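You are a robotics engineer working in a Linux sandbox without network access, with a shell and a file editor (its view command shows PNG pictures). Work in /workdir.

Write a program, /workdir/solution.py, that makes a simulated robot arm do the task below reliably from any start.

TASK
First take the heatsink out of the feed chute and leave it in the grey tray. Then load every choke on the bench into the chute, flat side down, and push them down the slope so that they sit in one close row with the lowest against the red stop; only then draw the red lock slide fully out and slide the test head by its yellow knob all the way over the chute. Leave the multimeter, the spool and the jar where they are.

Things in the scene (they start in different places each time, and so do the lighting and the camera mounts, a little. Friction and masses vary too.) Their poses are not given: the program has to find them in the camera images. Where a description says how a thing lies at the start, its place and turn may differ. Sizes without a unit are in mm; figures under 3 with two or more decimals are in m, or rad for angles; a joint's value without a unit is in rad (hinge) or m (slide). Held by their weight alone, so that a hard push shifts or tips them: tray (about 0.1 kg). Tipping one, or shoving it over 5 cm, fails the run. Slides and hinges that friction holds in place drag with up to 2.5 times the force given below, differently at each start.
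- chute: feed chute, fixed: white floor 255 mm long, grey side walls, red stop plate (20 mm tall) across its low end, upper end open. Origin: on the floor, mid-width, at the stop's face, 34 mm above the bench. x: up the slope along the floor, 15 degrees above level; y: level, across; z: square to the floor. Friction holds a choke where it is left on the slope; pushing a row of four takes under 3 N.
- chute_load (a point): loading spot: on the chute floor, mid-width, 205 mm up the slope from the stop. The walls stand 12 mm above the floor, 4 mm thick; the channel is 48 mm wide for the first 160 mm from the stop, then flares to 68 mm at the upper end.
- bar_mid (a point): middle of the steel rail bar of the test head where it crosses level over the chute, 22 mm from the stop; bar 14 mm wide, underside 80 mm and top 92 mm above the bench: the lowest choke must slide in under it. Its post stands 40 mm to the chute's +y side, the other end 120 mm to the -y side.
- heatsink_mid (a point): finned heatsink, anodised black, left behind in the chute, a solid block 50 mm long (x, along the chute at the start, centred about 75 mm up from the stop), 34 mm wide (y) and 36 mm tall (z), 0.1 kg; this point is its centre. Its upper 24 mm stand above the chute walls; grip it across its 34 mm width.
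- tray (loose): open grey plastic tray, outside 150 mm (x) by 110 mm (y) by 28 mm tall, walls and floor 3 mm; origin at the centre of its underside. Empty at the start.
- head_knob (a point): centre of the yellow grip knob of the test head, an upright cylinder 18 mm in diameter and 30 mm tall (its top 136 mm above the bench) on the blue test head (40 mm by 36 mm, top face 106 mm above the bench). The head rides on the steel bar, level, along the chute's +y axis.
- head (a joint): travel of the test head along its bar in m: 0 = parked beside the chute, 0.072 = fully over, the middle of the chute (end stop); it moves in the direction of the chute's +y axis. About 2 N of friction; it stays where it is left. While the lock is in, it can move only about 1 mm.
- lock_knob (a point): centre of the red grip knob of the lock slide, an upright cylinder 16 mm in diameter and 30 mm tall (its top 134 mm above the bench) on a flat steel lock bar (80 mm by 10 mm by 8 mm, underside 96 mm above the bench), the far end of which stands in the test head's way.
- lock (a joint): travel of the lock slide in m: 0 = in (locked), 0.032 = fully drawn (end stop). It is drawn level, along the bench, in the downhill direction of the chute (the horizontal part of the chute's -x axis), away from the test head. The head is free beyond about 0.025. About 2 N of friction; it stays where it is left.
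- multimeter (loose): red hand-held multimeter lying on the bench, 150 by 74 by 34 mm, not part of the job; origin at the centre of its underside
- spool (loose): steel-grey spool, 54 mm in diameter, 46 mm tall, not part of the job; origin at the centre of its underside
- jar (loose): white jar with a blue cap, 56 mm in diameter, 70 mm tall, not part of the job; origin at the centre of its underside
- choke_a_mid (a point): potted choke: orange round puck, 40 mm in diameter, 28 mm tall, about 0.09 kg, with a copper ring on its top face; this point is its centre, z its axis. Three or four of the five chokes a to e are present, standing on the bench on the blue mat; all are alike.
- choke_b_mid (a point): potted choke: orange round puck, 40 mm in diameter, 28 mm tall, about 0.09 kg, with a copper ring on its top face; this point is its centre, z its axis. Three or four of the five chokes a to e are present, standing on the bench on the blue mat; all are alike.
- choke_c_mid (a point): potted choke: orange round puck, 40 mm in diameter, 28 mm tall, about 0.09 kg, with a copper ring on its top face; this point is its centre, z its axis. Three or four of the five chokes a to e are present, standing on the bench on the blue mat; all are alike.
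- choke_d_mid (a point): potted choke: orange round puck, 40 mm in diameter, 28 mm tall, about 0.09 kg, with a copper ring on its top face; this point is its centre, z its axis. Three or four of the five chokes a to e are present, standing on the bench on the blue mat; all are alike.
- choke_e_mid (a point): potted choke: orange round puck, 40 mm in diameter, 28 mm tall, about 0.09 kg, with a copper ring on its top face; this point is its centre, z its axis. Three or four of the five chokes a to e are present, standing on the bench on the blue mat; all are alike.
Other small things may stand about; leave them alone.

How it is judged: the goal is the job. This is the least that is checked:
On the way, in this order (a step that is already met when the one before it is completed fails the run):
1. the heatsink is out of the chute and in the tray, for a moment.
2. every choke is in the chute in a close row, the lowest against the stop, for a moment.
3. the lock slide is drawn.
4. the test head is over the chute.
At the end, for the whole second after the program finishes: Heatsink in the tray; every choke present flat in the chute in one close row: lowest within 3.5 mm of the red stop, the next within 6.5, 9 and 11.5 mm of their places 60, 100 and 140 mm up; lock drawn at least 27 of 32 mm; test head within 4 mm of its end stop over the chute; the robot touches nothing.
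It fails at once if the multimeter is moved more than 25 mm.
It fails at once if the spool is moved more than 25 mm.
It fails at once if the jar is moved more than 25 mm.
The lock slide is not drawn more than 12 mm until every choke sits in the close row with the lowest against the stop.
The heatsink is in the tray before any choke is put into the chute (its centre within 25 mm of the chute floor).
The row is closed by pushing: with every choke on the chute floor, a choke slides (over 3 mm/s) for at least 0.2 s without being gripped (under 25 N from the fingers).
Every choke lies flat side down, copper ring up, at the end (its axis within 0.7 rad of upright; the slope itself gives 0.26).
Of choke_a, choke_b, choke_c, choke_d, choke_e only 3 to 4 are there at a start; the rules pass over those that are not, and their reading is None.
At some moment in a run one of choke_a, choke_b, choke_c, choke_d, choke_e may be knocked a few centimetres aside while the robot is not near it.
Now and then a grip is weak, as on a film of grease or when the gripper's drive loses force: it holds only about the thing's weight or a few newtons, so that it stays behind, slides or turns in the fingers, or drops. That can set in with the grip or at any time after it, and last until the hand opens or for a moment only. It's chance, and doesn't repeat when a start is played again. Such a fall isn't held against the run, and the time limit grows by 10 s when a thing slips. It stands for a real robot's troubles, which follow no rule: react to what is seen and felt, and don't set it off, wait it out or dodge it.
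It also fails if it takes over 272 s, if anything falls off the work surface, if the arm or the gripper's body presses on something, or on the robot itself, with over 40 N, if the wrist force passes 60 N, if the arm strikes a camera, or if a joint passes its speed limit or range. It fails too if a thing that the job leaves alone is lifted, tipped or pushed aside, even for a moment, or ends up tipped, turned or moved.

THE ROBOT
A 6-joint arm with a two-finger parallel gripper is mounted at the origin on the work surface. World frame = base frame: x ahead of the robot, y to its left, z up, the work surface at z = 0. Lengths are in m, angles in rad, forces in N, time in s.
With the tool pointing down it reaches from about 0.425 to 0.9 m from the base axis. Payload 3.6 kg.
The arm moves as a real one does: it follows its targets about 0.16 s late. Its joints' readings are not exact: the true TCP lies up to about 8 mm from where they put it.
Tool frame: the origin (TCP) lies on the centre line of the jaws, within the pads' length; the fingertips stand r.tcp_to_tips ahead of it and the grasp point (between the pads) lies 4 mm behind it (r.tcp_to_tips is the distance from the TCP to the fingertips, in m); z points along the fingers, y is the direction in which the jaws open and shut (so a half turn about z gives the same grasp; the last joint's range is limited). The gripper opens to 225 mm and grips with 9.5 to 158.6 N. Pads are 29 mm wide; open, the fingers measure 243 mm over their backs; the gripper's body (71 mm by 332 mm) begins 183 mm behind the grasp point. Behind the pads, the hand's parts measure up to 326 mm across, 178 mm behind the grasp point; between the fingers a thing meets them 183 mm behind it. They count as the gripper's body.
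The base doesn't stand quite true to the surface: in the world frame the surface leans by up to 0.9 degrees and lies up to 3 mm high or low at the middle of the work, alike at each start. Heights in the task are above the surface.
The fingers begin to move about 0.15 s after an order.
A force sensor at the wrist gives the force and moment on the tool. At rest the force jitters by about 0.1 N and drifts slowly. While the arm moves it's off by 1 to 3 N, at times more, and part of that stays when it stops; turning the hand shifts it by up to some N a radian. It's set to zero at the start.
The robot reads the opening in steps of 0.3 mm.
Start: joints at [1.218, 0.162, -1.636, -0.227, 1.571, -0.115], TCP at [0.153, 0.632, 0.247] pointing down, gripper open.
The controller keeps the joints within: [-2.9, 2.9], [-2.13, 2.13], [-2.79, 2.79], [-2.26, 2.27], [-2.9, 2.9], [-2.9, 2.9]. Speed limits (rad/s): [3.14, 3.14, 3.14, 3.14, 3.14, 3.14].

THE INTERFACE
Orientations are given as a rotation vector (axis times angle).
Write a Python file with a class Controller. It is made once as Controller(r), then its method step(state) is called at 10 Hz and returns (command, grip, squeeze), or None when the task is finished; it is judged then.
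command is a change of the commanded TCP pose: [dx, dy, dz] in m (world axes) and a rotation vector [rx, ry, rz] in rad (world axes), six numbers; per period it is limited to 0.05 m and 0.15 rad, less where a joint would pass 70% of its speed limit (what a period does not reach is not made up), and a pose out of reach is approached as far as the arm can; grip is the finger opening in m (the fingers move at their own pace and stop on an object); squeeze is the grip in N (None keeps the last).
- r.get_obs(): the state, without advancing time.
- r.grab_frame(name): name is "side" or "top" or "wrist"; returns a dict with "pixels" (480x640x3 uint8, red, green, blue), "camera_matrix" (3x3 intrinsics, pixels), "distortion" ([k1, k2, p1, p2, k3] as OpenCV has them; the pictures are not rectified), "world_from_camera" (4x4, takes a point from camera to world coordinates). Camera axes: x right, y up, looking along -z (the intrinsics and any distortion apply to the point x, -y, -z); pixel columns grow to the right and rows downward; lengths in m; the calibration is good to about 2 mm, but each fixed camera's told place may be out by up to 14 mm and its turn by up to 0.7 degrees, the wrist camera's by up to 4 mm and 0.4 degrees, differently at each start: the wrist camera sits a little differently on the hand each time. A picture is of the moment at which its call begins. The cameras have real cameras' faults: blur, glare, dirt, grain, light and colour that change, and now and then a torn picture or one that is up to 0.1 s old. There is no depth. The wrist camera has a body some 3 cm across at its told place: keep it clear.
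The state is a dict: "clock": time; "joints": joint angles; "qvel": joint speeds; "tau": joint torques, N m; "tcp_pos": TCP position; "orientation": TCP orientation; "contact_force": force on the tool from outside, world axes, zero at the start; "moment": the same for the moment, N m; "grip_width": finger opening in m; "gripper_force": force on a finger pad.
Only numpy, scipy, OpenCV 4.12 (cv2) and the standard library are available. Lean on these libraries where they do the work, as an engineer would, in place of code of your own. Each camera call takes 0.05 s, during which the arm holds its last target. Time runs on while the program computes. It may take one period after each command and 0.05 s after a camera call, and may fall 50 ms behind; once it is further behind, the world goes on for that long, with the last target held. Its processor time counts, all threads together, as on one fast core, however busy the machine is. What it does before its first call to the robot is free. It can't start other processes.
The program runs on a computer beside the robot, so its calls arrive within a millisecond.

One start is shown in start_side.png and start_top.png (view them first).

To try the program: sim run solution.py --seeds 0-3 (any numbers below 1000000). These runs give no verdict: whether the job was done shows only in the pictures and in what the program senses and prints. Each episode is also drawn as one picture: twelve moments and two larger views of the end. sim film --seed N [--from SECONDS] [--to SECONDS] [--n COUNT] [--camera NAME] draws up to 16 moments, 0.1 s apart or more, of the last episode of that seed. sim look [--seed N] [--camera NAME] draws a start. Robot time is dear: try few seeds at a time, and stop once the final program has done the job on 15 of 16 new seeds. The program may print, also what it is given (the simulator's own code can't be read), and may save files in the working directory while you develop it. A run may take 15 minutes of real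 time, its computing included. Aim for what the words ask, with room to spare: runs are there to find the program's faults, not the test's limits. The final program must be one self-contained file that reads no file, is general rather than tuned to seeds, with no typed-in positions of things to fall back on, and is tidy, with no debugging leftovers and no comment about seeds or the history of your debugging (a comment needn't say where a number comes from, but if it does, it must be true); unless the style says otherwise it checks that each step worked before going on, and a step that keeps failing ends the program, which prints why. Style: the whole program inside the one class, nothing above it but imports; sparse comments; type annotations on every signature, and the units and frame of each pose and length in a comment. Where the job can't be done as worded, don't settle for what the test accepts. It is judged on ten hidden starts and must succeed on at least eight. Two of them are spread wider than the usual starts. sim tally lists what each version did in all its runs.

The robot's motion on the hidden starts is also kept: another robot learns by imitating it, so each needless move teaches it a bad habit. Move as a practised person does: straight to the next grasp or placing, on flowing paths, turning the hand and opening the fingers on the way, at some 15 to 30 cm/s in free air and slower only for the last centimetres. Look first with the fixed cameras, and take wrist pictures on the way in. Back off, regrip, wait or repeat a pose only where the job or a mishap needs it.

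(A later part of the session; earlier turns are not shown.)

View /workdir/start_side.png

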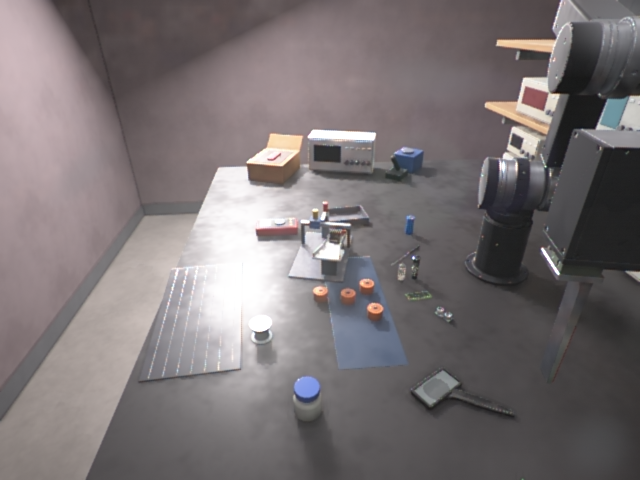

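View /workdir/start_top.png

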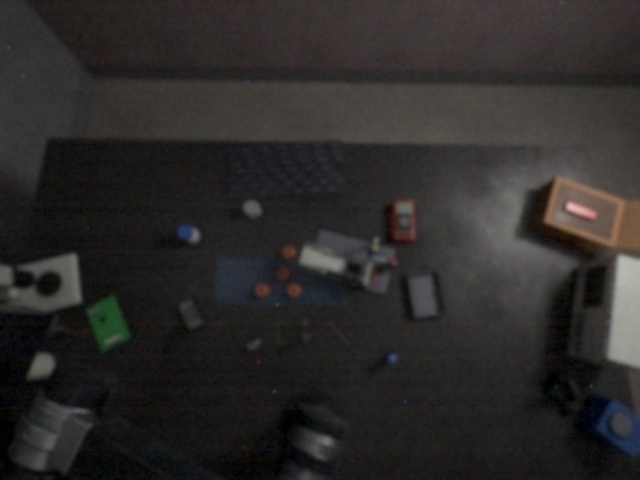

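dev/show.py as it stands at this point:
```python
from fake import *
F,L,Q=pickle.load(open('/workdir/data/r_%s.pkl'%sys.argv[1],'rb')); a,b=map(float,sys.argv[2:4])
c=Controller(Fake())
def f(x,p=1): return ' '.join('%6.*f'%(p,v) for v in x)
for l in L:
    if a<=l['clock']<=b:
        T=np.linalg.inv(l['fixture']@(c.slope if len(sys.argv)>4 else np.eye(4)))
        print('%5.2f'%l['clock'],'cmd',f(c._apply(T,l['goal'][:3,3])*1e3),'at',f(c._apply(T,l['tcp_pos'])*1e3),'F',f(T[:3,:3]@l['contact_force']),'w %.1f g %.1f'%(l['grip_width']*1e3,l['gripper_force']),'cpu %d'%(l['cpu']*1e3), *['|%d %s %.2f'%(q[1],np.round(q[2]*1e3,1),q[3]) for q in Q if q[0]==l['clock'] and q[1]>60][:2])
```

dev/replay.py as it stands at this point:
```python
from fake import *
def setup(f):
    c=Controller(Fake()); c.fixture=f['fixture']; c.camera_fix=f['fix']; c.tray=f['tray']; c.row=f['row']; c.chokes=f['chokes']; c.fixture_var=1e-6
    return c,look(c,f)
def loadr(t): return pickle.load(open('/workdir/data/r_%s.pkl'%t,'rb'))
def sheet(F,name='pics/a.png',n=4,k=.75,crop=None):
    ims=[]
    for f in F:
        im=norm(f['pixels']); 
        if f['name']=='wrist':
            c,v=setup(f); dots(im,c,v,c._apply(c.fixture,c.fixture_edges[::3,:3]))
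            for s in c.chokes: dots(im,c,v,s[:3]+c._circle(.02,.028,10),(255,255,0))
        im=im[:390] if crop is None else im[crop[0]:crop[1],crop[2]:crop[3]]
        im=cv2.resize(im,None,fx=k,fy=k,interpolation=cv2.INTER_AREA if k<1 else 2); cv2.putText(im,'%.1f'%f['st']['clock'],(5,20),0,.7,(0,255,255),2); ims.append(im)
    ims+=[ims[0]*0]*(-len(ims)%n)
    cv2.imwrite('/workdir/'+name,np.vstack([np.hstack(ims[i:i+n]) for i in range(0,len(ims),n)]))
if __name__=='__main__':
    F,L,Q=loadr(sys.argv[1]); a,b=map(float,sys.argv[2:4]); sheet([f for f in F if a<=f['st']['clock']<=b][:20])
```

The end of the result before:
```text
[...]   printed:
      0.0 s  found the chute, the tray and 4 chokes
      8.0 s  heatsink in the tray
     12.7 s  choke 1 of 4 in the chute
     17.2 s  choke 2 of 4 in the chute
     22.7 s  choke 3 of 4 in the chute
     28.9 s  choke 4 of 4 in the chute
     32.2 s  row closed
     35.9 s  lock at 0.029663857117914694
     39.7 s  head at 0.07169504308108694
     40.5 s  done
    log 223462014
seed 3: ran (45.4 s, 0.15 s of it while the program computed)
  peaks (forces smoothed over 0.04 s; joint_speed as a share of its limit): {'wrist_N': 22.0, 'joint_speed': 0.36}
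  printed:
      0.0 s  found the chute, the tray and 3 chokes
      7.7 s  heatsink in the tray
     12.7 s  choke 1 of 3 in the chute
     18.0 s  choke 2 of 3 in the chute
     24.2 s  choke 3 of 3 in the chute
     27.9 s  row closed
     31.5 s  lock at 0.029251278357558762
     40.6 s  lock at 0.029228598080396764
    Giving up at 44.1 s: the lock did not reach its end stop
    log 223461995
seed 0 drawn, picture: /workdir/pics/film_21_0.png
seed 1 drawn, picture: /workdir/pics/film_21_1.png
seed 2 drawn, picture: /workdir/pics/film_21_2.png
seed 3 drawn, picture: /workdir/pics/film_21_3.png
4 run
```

```bash
cd /workdir; python3 dev/show.py 223462138 24.9 29.5 c; echo;python3 dev/show.py 223461995 11.5 13 c; echo;  python3 dev/show.py 223461995 23 28.6 c; echo;  python3 dev/show.py 223461995 29.5 35; python3 dev/replay.py 223461995 27 45
```

View /workdir/pics/film_21_1.png

View /workdir/pics/a.png

```text
24.91 cmd  230.3    8.1   71.4 at  273.6   51.7   67.9 F   -0.9   -0.3   -0.5 w 39.5 g 14.0 cpu 0
25.01 cmd  223.1    1.0   61.4 at  254.8   33.2   71.6 F   -2.3   -2.0    1.1 w 39.5 g 14.0 cpu 0
25.11 cmd  222.0   -0.0   47.6 at  238.8   19.1   70.1 F   -2.1   -3.3    3.8 w 39.5 g 14.0 cpu 0
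25.21 cmd  222.0   -0.0   40.1 at  228.3   11.1   62.1 F   -3.3    0.5   -2.6 w 39.5 g 14.0 cpu 0
25.31 cmd  222.0   -0.0   35.6 at  225.1    1.9   55.5 F   -0.9   -2.8    1.2 w 39.5 g 14.0 cpu 0
25.41 cmd  222.0   -0.0   31.1 at  223.5   -0.3   47.0 F   -0.4   -0.7   -1.2 w 39.5 g 14.0 cpu 0
25.51 cmd  222.0   -0.0   26.6 at  222.6   -0.6   40.3 F    0.0   -0.4   -1.4 w 39.5 g 14.0 cpu 0
25.61 cmd  222.0   -0.0   23.1 at  221.7   -0.8   35.0 F    0.1   -0.3   -0.5 w 39.5 g 14.0 cpu 0
25.71 cmd  222.0   -0.0   22.8 at  221.0   -0.8   30.2 F   -0.6   -0.7   -0.7 w 39.5 g 14.0 cpu 0
25.81 cmd  222.0   -0.0   22.8 at  221.2   -0.5   26.1 F    0.1    0.1   -1.4 w 39.5 g 14.0 cpu 0
25.91 cmd  222.0   -0.0   22.8 at  221.6   -0.3   24.1 F    0.0   -0.2   -1.1 w 39.5 g 14.0 cpu 0
26.01 cmd  223.7    1.8   28.9 at  223.6    1.5   29.6 F    0.1   -0.2   -0.6 w 39.5 g 14.0 cpu 9 |293 [ 1.8 -0.2 -7.8 -0.4  0.6 -2.5] 0.84
26.16 cmd  223.7    1.8   28.9 at  223.9    1.5   29.5 F   -0.6   -0.3   -0.0 w 39.5 g 14.0 cpu 0
26.26 cmd  226.5    1.7   28.5 at  224.0    1.5   29.5 F    0.2   -0.3    0.5 w 42.6 g 0.0 cpu 0
26.36 cmd  232.2    1.4   27.8 at  224.2    1.6   29.3 F   -0.5   -0.4    0.2 w 51.8 g 0.0 cpu 0
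26.46 cmd  243.2    0.9   26.5 at  226.0    2.3   28.5 F   -0.7   -0.1    0.1 w 53.8 g 0.0 cpu 0
26.56 cmd  256.8    0.3   24.9 at  230.3    3.2   26.9 F   -1.6   -0.1    0.4 w 54.1 g 0.0 cpu 0
26.66 cmd  233.7    3.2   26.0 at  233.7    3.2   26.0 F  -33.1   15.9   42.6 w 54.1 g 22.1 cpu 0
26.76 cmd  233.7    3.2   26.0 at  242.0    1.6   25.9 F  -14.3    0.8   26.8 w 54.1 g 13.2 cpu 0
26.86 cmd  233.7    3.2   26.0 at  242.1    1.3   26.2 F    1.2    0.1    2.3 w 51.2 g 0.7 cpu 0
26.96 cmd  233.7    3.2   26.0 at  239.7    1.6   25.9 F   -0.4   -0.0    0.2 w 39.5 g 0.3 cpu 0
27.06 cmd  233.7    3.2   26.0 at  238.3    1.6   25.9 F    3.0   -0.1    4.2 w 38.6 g 14.1 cpu 0
27.16 cmd  233.7    3.2   26.0 at  237.3    1.6   25.9 F    3.5   -0.4    4.7 w 38.6 g 14.1 cpu 0
27.26 cmd  233.7    3.2   26.0 at  236.9    1.6   25.9 F    2.8   -0.1    4.5 w 38.6 g 14.1 cpu 0
27.36 cmd  233.7    3.2   26.0 at  236.9    1.6   25.9 F    3.3   -0.3    4.6 w 38.6 g 14.1 cpu 0
27.46 cmd  233.7    3.2   26.0 at  236.9    1.6   25.9 F    3.3   -0.1    4.6 w 38.6 g 14.1 cpu 0
27.56 cmd  233.7    3.2   26.0 at  236.9    1.6   25.9 F    3.4   -0.3    4.4 w 38.6 g 14.1 cpu 0
27.66 cmd  233.7    3.2   26.0 at  236.9    1.6   25.9 F    3.3   -0.1    4.3 w 38.6 g 14.1 cpu 0
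27.76 cmd  233.7    3.2   26.0 at  236.9    1.6   25.9 F    3.3   -0.1    4.5 w 38.6 g 14.1 cpu 0
27.86 cmd  233.7    3.2   26.0 at  236.8    1.6   25.9 F    3.4   -0.2    4.5 w 38.6 g 14.1 cpu 0
27.96 cmd  233.7    3.2   26.0 at  236.9    1.6   25.9 F    3.6   -0.2    4.6 w 38.6 g 14.1 cpu 0
28.06 cmd  233.7    3.2   26.0 at  236.9    1.6   25.9 F    3.6   -0.3    4.5 w 38.6 g 14.1 cpu 0
28.16 cmd  236.8    2.7   24.5 at  236.9    1.6   25.9 F    3.4   -0.3    4.5 w 38.6 g 14.1 cpu 0
28.26 cmd  243.8    1.5   21.0 at  236.8    1.6   25.9 F    3.5    0.1    4.5 w 38.6 g 14.1 cpu 0
28.36 cmd  238.1    0.5   18.4 at  237.0    1.7   25.9 F   -5.6   -3.3    9.1 w 38.6 g 13.4 cpu 0
28.46 cmd  241.9    1.7   26.2 at  239.0    1.7   24.2 F    1.9    4.0   19.7 w 37.5 g 13.6 cpu 0
28.56 cmd  245.0    1.7   28.2 at  240.0    1.4   22.4 F    5.7   10.3   16.4 w 36.6 g 14.2 cpu 0
28.66 cmd  245.0    1.7   28.2 at  240.0    1.5   22.5 F    0.8   -4.4    4.6 w 36.6 g 13.4 cpu 0
28.76 cmd  245.0    1.7   30.9 at  240.9    3.7   22.6 F   -1.1   -1.9    4.1 w 36.6 g 13.0 cpu 0
28.86 cmd  245.1    1.7   36.5 at  242.1    5.1   23.0 F   -0.1    0.2   -1.6 w 36.6 g 13.2 cpu 0
28.96 cmd  245.2    1.7   47.4 at  243.4    4.4   26.4 F   -0.4   -0.3   -1.1 w 37.5 g 0.8 cpu 0
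29.06 cmd  241.3    0.9   61.9 at  245.1    3.3   32.6 F   -0.3   -0.5   -1.3 w 38.0 g 0.0 cpu 0
29.16 cmd  226.1   -2.1   74.1 at  247.0    3.1   42.0 F    1.6    0.1   -1.3 w 38.0 g 0.0 cpu 0
29.26 cmd  202.1   -6.8   84.0 at  245.3    2.1   54.5 F    2.6    0.7   -0.2 w 38.0 g 0.0 cpu 0
29.36 cmd  175.6  -12.0   91.3 at  235.6   -0.4   67.3 F    2.8   -0.1    0.8 w 38.0 g 0.0 cpu 0
29.46 cmd  149.0  -17.3   98.2 at  216.2   -4.5   78.0 F    1.9    0.0    1.0 w 38.0 g 0.0 cpu 0

11.50 cmd  130.2   -0.0   51.2 at  127.0   35.0   77.3 F   -0.6   -2.0   -0.1 w 39.5 g 14.0 cpu 0
11.60 cmd  130.2   -0.0   41.7 at  129.9   17.5   68.1 F    0.3   -3.2    0.2 w 39.5 g 14.0 cpu 0
11.70 cmd  130.2   -0.0   37.0 at  129.9    8.4   56.1 F   -1.2   -0.3   -3.4 w 39.5 g 14.0 cpu 0
11.80 cmd  130.2   -0.0   32.5 at  130.9    1.6   48.7 F    0.1   -1.0   -1.2 w 39.5 g 14.0 cpu 0
11.90 cmd  130.2   -0.0   28.0 at  131.0    0.0   41.9 F   -0.2   -0.4   -1.3 w 39.5 g 14.0 cpu 0
12.00 cmd  130.2   -0.0   23.7 at  130.9   -0.2   36.3 F   -0.1   -0.2   -1.4 w 39.5 g 14.0 cpu 0
12.10 cmd  130.2   -0.0   22.8 at  130.8   -0.2   31.3 F   -0.5    0.2   -0.8 w 39.5 g 14.0 cpu 0
12.20 cmd  130.2   -0.0   22.8 at  130.7   -0.1   26.7 F   -0.5    0.4   -1.7 w 39.5 g 14.0 cpu 0
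12.30 cmd  130.2   -0.0   22.8 at  130.6    0.0   24.2 F   -0.3    0.3   -1.4 w 39.5 g 14.0 cpu 0
12.40 cmd  130.8   -0.5   25.3 at  130.8   -0.5   25.3 F   -0.9    5.9    9.2 w 39.5 g 14.0 cpu 10 |293 [-0.   0.2 -1.6 -0.2 -0.8  0.3] 0.96
12.55 cmd  130.8   -0.5   25.3 at  130.8   -0.6   25.3 F   -1.0    6.0    9.0 w 39.5 g 14.0 cpu 0
12.65 cmd  130.8   -0.5   28.0 at  131.0   -0.6   25.3 F    0.2   -0.8    1.2 w 42.3 g 0.0 cpu 11
12.75 cmd  130.8   -0.5   33.7 at  131.3   -0.6   25.3 F   -0.4   -0.1    0.6 w 51.8 g 0.0 cpu 0
12.85 cmd  130.8   -0.5   44.6 at  131.2    0.0   25.0 F    0.0   -2.1   -0.0 w 53.8 g 0.0 cpu 0
12.95 cmd  131.6    2.6   58.1 at  131.4    4.0   25.7 F   -0.7    0.6   -3.6 w 54.1 g 0.0 cpu 0

23.00 cmd  225.7    3.6   67.2 at  262.9   41.8   71.8 F   -1.6   -1.2   -0.0 w 39.5 g 14.0 cpu 0
23.10 cmd  222.1    0.0   53.7 at  245.5   24.5   73.3 F   -1.4   -1.4    1.8 w 39.5 g 14.0 cpu 0
23.20 cmd  222.1   -0.0   42.9 at  232.1   13.9   67.7 F   -2.8   -1.5    0.4 w 39.5 g 14.0 cpu 0
23.30 cmd  222.1   -0.0   37.9 at  226.0    4.7   59.3 F   -2.3   -1.7   -2.1 w 39.5 g 14.0 cpu 0
23.40 cmd  222.1   -0.0   33.4 at  224.7   -1.3   51.7 F   -0.4   -1.8   -0.4 w 39.5 g 14.0 cpu 0
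23.50 cmd  222.1   -0.0   28.9 at  223.1   -1.7   43.7 F   -0.6   -0.5   -1.6 w 39.5 g 14.0 cpu 0
23.60 cmd  222.1   -0.0   24.4 at  221.9   -1.6   37.7 F   -0.3   -0.3   -0.9 w 39.5 g 14.0 cpu 0
23.70 cmd  222.1   -0.0   22.8 at  220.9   -1.6   32.7 F   -0.6    0.0   -0.5 w 39.5 g 14.0 cpu 0
23.80 cmd  222.1   -0.0   22.8 at  221.0   -1.1   27.9 F    0.1   -0.0   -1.5 w 39.5 g 14.0 cpu 0
23.90 cmd  222.1   -0.0   22.8 at  221.5   -0.6   24.8 F    0.2   -0.2   -1.1 w 39.5 g 14.0 cpu 0
24.00 cmd  222.4   -0.2   23.1 at  222.3   -0.6   24.0 F   -0.0   -0.1   -0.9 w 39.5 g 14.0 cpu 9 |293 [-0.4 -0.2 -0.4 -0.3  0.  -1.6] 1.00
24.15 cmd  222.4   -0.2   23.1 at  222.7   -0.6   23.9 F   -1.2    0.2    1.3 w 39.5 g 14.0 cpu 0
24.25 cmd  225.2   -0.2   23.1 at  222.9   -0.5   23.8 F    0.1    0.1    0.5 w 42.6 g 0.0 cpu 0
24.35 cmd  231.0   -0.1   23.2 at  223.1   -0.3   23.6 F   -0.3   -0.3    0.2 w 51.8 g 0.0 cpu 0
24.45 cmd  242.1   -0.1   23.5 at  224.8    0.5   22.9 F   -1.1   -0.3    0.6 w 53.8 g 0.0 cpu 0
24.55 cmd  256.1   -0.0   23.8 at  228.7    2.4   21.2 F   -2.0    1.0   -1.5 w 54.1 g 0.0 cpu 0
24.65 cmd  263.4   -0.0   24.0 at  238.1    1.5   22.0 F   -1.0   -0.8    0.7 w 54.1 g 0.0 cpu 0
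24.75 cmd  264.5   -0.0   24.0 at  250.6    0.7   23.2 F    1.1   -0.5    0.4 w 54.1 g 0.0 cpu 0
24.85 cmd  264.5   -0.0   24.0 at  260.3    0.4   23.9 F    2.0   -0.1    0.1 w 54.1 g 0.0 cpu 0
24.95 cmd  264.5   -0.0   24.0 at  264.6    0.3   24.2 F    1.1   -0.1    0.4 w 54.1 g 0.0 cpu 0
25.05 cmd  264.5   -0.0   24.0 at  265.6    0.3   24.2 F    0.8   -0.0   -0.3 w 51.2 g 0.0 cpu 0
25.15 cmd  264.5   -0.0   24.0 at  265.7    0.2   24.3 F    1.0   -0.2   -0.2 w 39.5 g 0.0 cpu 0
25.25 cmd  264.5   -0.0   24.0 at  265.3    0.0   24.4 F    0.5   -0.3   -0.4 w 26.0 g 0.0 cpu 0
25.35 cmd  261.5   -0.0   22.2 at  265.1   -0.0   24.4 F    0.3   -0.1   -0.3 w 12.6 g 0.0 cpu 0
25.45 cmd  254.2   -0.0   19.3 at  265.0   -0.0   24.4 F    0.2   -0.1    0.1 w 5.1 g 0.0 cpu 0
25.55 cmd  246.3   -0.0   18.4 at  264.7    0.1   23.7 F    2.6    0.9   -0.4 w 4.0 g 0.0 cpu 0
25.65 cmd  238.3   -0.0   17.8 at  260.6   -1.0   22.6 F    1.5   -0.6    0.8 w 4.0 g 0.0 cpu 0
25.75 cmd  230.3   -0.0   17.5 at  252.5   -0.8   20.5 F    1.5    0.0    0.3 w 4.0 g 0.3 cpu 0
25.85 cmd  222.3   -0.0   17.3 at  243.5   -0.5   18.7 F    1.9   -0.4    2.2 w 4.0 g 2.2 cpu 0
25.95 cmd  214.3   -0.0   17.1 at  234.3   -0.2   17.1 F    1.2   -0.3    0.8 w 4.0 g 0.8 cpu 0
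26.05 cmd  206.3   -0.0   17.1 at  225.4    0.2   15.7 F    1.5   -0.2    0.9 w 4.0 g 0.8 cpu 0
26.15 cmd  198.3   -0.0   17.0 at  216.7    0.6   14.6 F    1.8   -0.4    0.2 w 4.0 g 0.8 cpu 0
26.25 cmd  190.3   -0.0   17.0 at  208.5    0.7   14.8 F    0.8   -0.2   -0.4 w 4.0 g 0.3 cpu 0
26.35 cmd  182.3   -0.0   17.0 at  200.7    0.4   15.7 F    0.8   -0.2   -0.4 w 4.0 g 0.3 cpu 0
26.45 cmd  174.3   -0.0   17.0 at  193.3    0.2   16.5 F    1.1   -0.2   -0.5 w 4.0 g 0.3 cpu 0
26.55 cmd  166.3   -0.0   17.0 at  185.7    0.0   17.0 F    0.6    0.2   -0.1 w 4.0 g 0.3 cpu 0
26.65 cmd  158.3   -0.0   17.0 at  177.9   -0.0   17.2 F    0.6    0.2   -0.5 w 4.0 g 0.3 cpu 0
26.75 cmd  150.3   -0.0   17.0 at  170.0   -0.1   17.3 F    0.8   -0.3   -0.4 w 4.0 g 0.3 cpu 0
26.85 cmd  142.3   -0.0   17.0 at  162.1   -0.1   17.4 F    0.8   -0.3   -0.6 w 4.0 g 0.3 cpu 0
26.95 cmd  137.4   -0.0   17.0 at  154.2   -0.1   17.4 F    0.8   -0.2   -0.6 w 4.0 g 0.3 cpu 0
27.05 cmd  136.3   -0.0   17.0 at  146.4   -0.1   17.5 F    0.0   -0.4   -0.1 w 4.0 g 0.3 cpu 0
27.15 cmd  135.4   -0.0   17.0 at  140.5   -0.1   17.5 F   -0.6    0.0   -0.3 w 4.0 g 0.3 cpu 0
27.25 cmd  134.5   -0.0   17.0 at  137.7   -0.1   17.5 F    0.5    0.1   -0.5 w 4.0 g 0.3 cpu 0
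27.35 cmd  133.6   -0.0   17.0 at  136.4   -0.1   17.5 F    0.8    0.1   -0.2 w 4.0 g 0.3 cpu 0
27.45 cmd  132.7   -0.0   17.0 at  135.4   -0.1   17.6 F    0.8    0.1   -0.5 w 4.0 g 0.3 cpu 0
27.55 cmd  131.8   -0.0   17.0 at  134.5   -0.1   17.6 F    0.8    0.2   -0.7 w 4.0 g 0.3 cpu 0
27.65 cmd  130.9   -0.0   17.0 at  133.6   -0.1   17.6 F    0.4    0.0   -0.5 w 4.0 g 0.3 cpu 0
27.75 cmd  130.2   -0.0   17.0 at  133.4   -0.2   17.7 F    3.5    0.1   -0.4 w 4.0 g 1.8 cpu 0
27.85 cmd  129.8   -0.0   17.0 at  133.2   -0.2   17.7 F    6.3   -0.1   -0.3 w 4.0 g 3.2 cpu 0
27.95 cmd  136.0   -0.3   19.7 at  133.1   -0.3   17.8 F    8.2   -0.1   -0.3 w 4.0 g 4.0 cpu 0
28.05 cmd  139.1   -0.3   21.8 at  133.1   -0.3   17.8 F    7.6    0.0   -0.4 w 4.0 g 3.7 cpu 0
28.15 cmd  139.1   -0.3   21.8 at  133.4   -0.7   19.1 F    2.7   -0.1   -1.7 w 4.0 g 1.3 cpu 0
28.25 cmd  139.1   -0.2   24.5 at  134.6    0.7   19.9 F   -0.3   -0.1    0.2 w 4.0 g 0.0 cpu 0
28.35 cmd  139.1   -0.2   30.2 at  136.0    1.5   20.4 F    0.2    0.1   -0.3 w 4.0 g 0.0 cpu 0
28.45 cmd  139.0   -0.2   41.1 at  137.2    0.9   23.1 F    0.4   -0.1   -0.6 w 6.9 g 0.0 cpu 0
28.55 cmd  138.9   -0.2   59.0 at  138.5    0.6   28.0 F   -0.2   -0.1   -1.1 w 18.6 g 0.0 cpu 0

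29.50 cmd  -43.3  -48.0  132.9 at  -22.8  -41.2  161.1 F   -1.8    1.5   -0.9 w 38.0 g 0.0 cpu 0
29.60 cmd  -43.3  -48.0  126.0 at  -36.2  -48.6  153.5 F   -2.2   -1.9    2.1 w 38.0 g 0.0 cpu 9 |293 [ 0.5  0.8  2.7  0.1  0.3 -2.8] 0.93
29.75 cmd  -43.3  -48.0  121.7 at  -41.8  -50.0  138.6 F   -0.3   -0.4   -1.1 w 38.0 g 0.0 cpu 0
29.85 cmd  -43.3  -48.0  121.0 at  -42.5  -49.4  131.2 F   -0.0   -0.5   -0.5 w 38.0 g 0.0 cpu 0
29.95 cmd  -43.3  -48.0  121.0 at  -42.7  -48.7  125.4 F    0.1   -0.2   -0.7 w 38.0 g 0.0 cpu 0
30.05 cmd  -43.3  -48.0  121.0 at  -42.8  -48.4  122.7 F    0.0   -0.1   -0.4 w 38.0 g 0.0 cpu 0
30.15 cmd  -44.1  -48.0  118.4 at  -43.6  -48.3  119.4 F   -0.1    0.0   -0.3 w 35.2 g 0.0 cpu 7 |293 [ 0.2  0.8  2.8 -0.6  0.7 -0.3] 0.90
30.30 cmd  -44.1  -48.0  118.4 at  -43.7  -48.3  119.2 F   -0.6   -2.8   -3.2 w 16.9 g 3.7 cpu 0
30.40 cmd  -46.9  -48.0  118.6 at  -43.7  -48.7  119.4 F    1.2   -8.0   -3.8 w 15.7 g 12.0 cpu 1
30.50 cmd  -52.6  -48.0  119.1 at  -43.8  -48.7  119.4 F    3.9   -7.8   -4.1 w 15.7 g 12.0 cpu 0
30.60 cmd  -60.6  -48.0  119.7 at  -45.4  -48.8  119.4 F    4.2   -7.0   -2.3 w 15.7 g 12.0 cpu 0
30.70 cmd  -68.5  -48.0  120.3 at  -49.7  -48.8  119.4 F    4.7   -6.0    0.9 w 15.7 g 12.0 cpu 0
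30.80 cmd  -72.6  -48.0  120.6 at  -56.3  -48.8  119.4 F    4.2   -6.1    4.5 w 15.7 g 12.0 cpu 0
30.90 cmd  -73.8  -48.0  120.7 at  -63.5  -48.8  119.4 F    2.9   -9.3    7.6 w 15.7 g 12.0 cpu 0
31.00 cmd  -75.0  -48.0  120.7 at  -68.9  -48.7  119.4 F    2.8  -13.4    9.3 w 15.7 g 12.0 cpu 0
31.10 cmd  -76.2  -48.0  120.8 at  -71.6  -48.7  119.4 F    3.1  -15.8    9.9 w 15.7 g 12.0 cpu 0
31.20 cmd  -72.9  -48.7  119.4 at  -72.9  -48.7  119.4 F   10.2  -17.4   10.1 w 15.7 g 12.0 cpu 0
31.30 cmd  -72.9  -48.7  119.4 at  -72.9  -48.7  119.4 F   10.3  -15.7   10.7 w 15.7 g 12.0 cpu 0
31.40 cmd  -72.9  -48.7  119.4 at  -73.2  -48.4  119.1 F    1.0    0.6   -3.0 w 18.6 g 0.0 cpu 0
31.50 cmd  -73.1  -48.5  121.5 at  -73.4  -48.3  118.5 F    0.9    0.8   -2.1 w 30.3 g 0.0 cpu 16 |293 [ 0.2  0.2  0.8 -0.1  0.2 -0.1] 0.95
31.65 cmd  -73.1  -48.5  127.3 at  -73.4  -48.3  118.5 F    0.1    0.3   -0.3 w 37.8 g 0.0 cpu 0
31.75 cmd  -73.1  -48.5  138.6 at  -73.3  -47.6  118.1 F   -0.3   -1.4    1.1 w 38.0 g 0.0 cpu 0
31.85 cmd  -73.1  -48.5  138.6 at  -72.9  -45.1  119.4 F    0.2    0.3   -4.0 w 38.0 g 0.0 cpu 0
31.95 cmd  -73.1  -48.5  138.6 at  -73.2  -46.6  129.5 F   -0.1   -0.3    2.0 w 38.0 g 0.0 cpu 0
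32.05 cmd  -73.1  -48.5  138.6 at  -73.5  -48.2  136.1 F    0.1   -0.2    1.6 w 38.0 g 0.0 cpu 0
32.15 cmd  -73.1  -48.5  138.6 at  -73.5  -48.2  137.8 F    0.1    0.3    0.3 w 38.0 g 0.0 cpu 0
32.25 cmd  -73.1  -48.5  138.6 at  -73.5  -48.2  138.3 F    0.1    0.0   -0.1 w 38.0 g 0.0 cpu 0
32.35 cmd  -73.1  -48.5  138.6 at  -73.6  -48.3  138.6 F    0.0    0.2    0.1 w 38.0 g 0.0 cpu 0
32.45 cmd  -73.1  -48.5  138.6 at  -73.6  -48.4  138.9 F   -0.1   -0.0    0.1 w 38.0 g 0.0 cpu 0
32.55 cmd  -73.1  -48.5  138.6 at  -73.6  -48.4  139.0 F   -0.1    0.1   -0.1 w 38.0 g 0.0 cpu 0
32.65 cmd  -73.1  -48.5  138.6 at  -73.6  -48.5  139.0 F   -0.1    0.1    0.1 w 38.0 g 0.0 cpu 0
32.75 cmd  -73.1  -48.5  138.6 at  -73.6  -48.5  139.1 F    0.1    0.2    0.1 w 38.0 g 0.0 cpu 0
32.85 cmd  -73.1  -48.5  138.6 at  -73.6  -48.5  139.1 F   -0.1    0.3   -0.0 w 38.0 g 0.0 cpu 0
32.95 cmd  -73.1  -48.5  138.6 at  -73.6  -48.5  139.1 F   -0.0    0.0    0.2 w 38.0 g 0.0 cpu 0
33.05 cmd  -73.1  -48.5  138.6 at  -73.6  -48.5  139.1 F   -0.1    0.1    0.1 w 38.0 g 0.0 cpu 0
33.15 cmd  -73.1  -48.5  138.6 at  -73.6  -48.5  139.1 F   -0.2    0.0   -0.0 w 38.0 g 0.0 cpu 0
33.25 cmd  -73.1  -48.5  138.6 at  -73.4  -48.5  139.1 F    0.2    0.0    0.1 w 38.0 g 0.0 cpu 0
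33.35 cmd  -73.1  -48.5  138.6 at  -73.1  -48.5  139.1 F   -0.2   -0.1    0.1 w 38.0 g 0.0 cpu 0
33.45 cmd  -73.1  -48.5  138.6 at  -73.0  -48.5  139.1 F   -0.1   -0.1    0.1 w 38.0 g 0.0 cpu 0
33.55 cmd  -73.1  -48.5  138.6 at  -73.0  -48.5  139.1 F   -0.1   -0.1    0.1 w 38.0 g 0.0 cpu 0
33.65 cmd  -73.1  -48.5  138.6 at  -72.9  -48.5  139.1 F   -0.1   -0.0    0.1 w 38.0 g 0.0 cpu 0
33.75 cmd  -73.1  -48.5  138.6 at  -72.9  -48.5  139.1 F   -0.2    0.0    0.0 w 38.0 g 0.0 cpu 0
33.85 cmd  -73.1  -48.5  138.6 at  -72.9  -48.5  139.1 F    0.1    0.2    0.0 w 38.0 g 0.0 cpu 0
33.95 cmd  -73.1  -48.5  138.6 at  -72.9  -48.5  139.1 F   -0.1   -0.1   -0.2 w 38.0 g 0.0 cpu 0
34.05 cmd  -73.1  -48.5  138.6 at  -72.9  -48.5  139.1 F    0.1    0.1    0.2 w 38.0 g 0.0 cpu 0
34.15 cmd  -73.1  -48.5  138.6 at  -72.9  -48.5  139.1 F   -0.1    0.1   -0.0 w 38.0 g 0.0 cpu 0
34.25 cmd  -73.1  -48.5  138.6 at  -72.9  -48.5  139.1 F   -0.0    0.0   -0.0 w 38.0 g 0.0 cpu 0
34.35 cmd  -73.1  -48.5  141.4 at  -72.9  -48.5  139.1 F    0.0   -0.2    0.1 w 38.0 g 0.0 cpu 0
34.45 cmd  -73.1  -48.5  147.2 at  -72.9  -48.5  139.1 F    0.1   -1.2   -1.3 w 38.0 g 0.0 cpu 0
34.55 cmd  -73.2  -48.4  158.4 at  -72.9  -48.3  141.0 F    0.0   -0.3   -0.5 w 40.9 g 0.0 cpu 0
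34.65 cmd  -73.2  -48.4  171.6 at  -73.0  -48.3  145.7 F    0.4    0.1   -1.3 w 52.6 g 0.0 cpu 0
34.75 cmd  -73.2  -48.4  177.9 at  -73.1  -48.4  154.6 F   -0.1    0.1   -1.0 w 59.2 g 0.0 cpu 0
34.85 cmd  -73.2  -48.4  178.6 at  -73.2  -48.7  166.3 F    0.0   -0.0    1.3 w 59.8 g 0.0 cpu 0
34.95 cmd  -73.1  -48.3  175.8 at  -73.3  -49.0  175.2 F    0.3   -0.2    2.1 w 60.1 g 0.0 cpu 1
```

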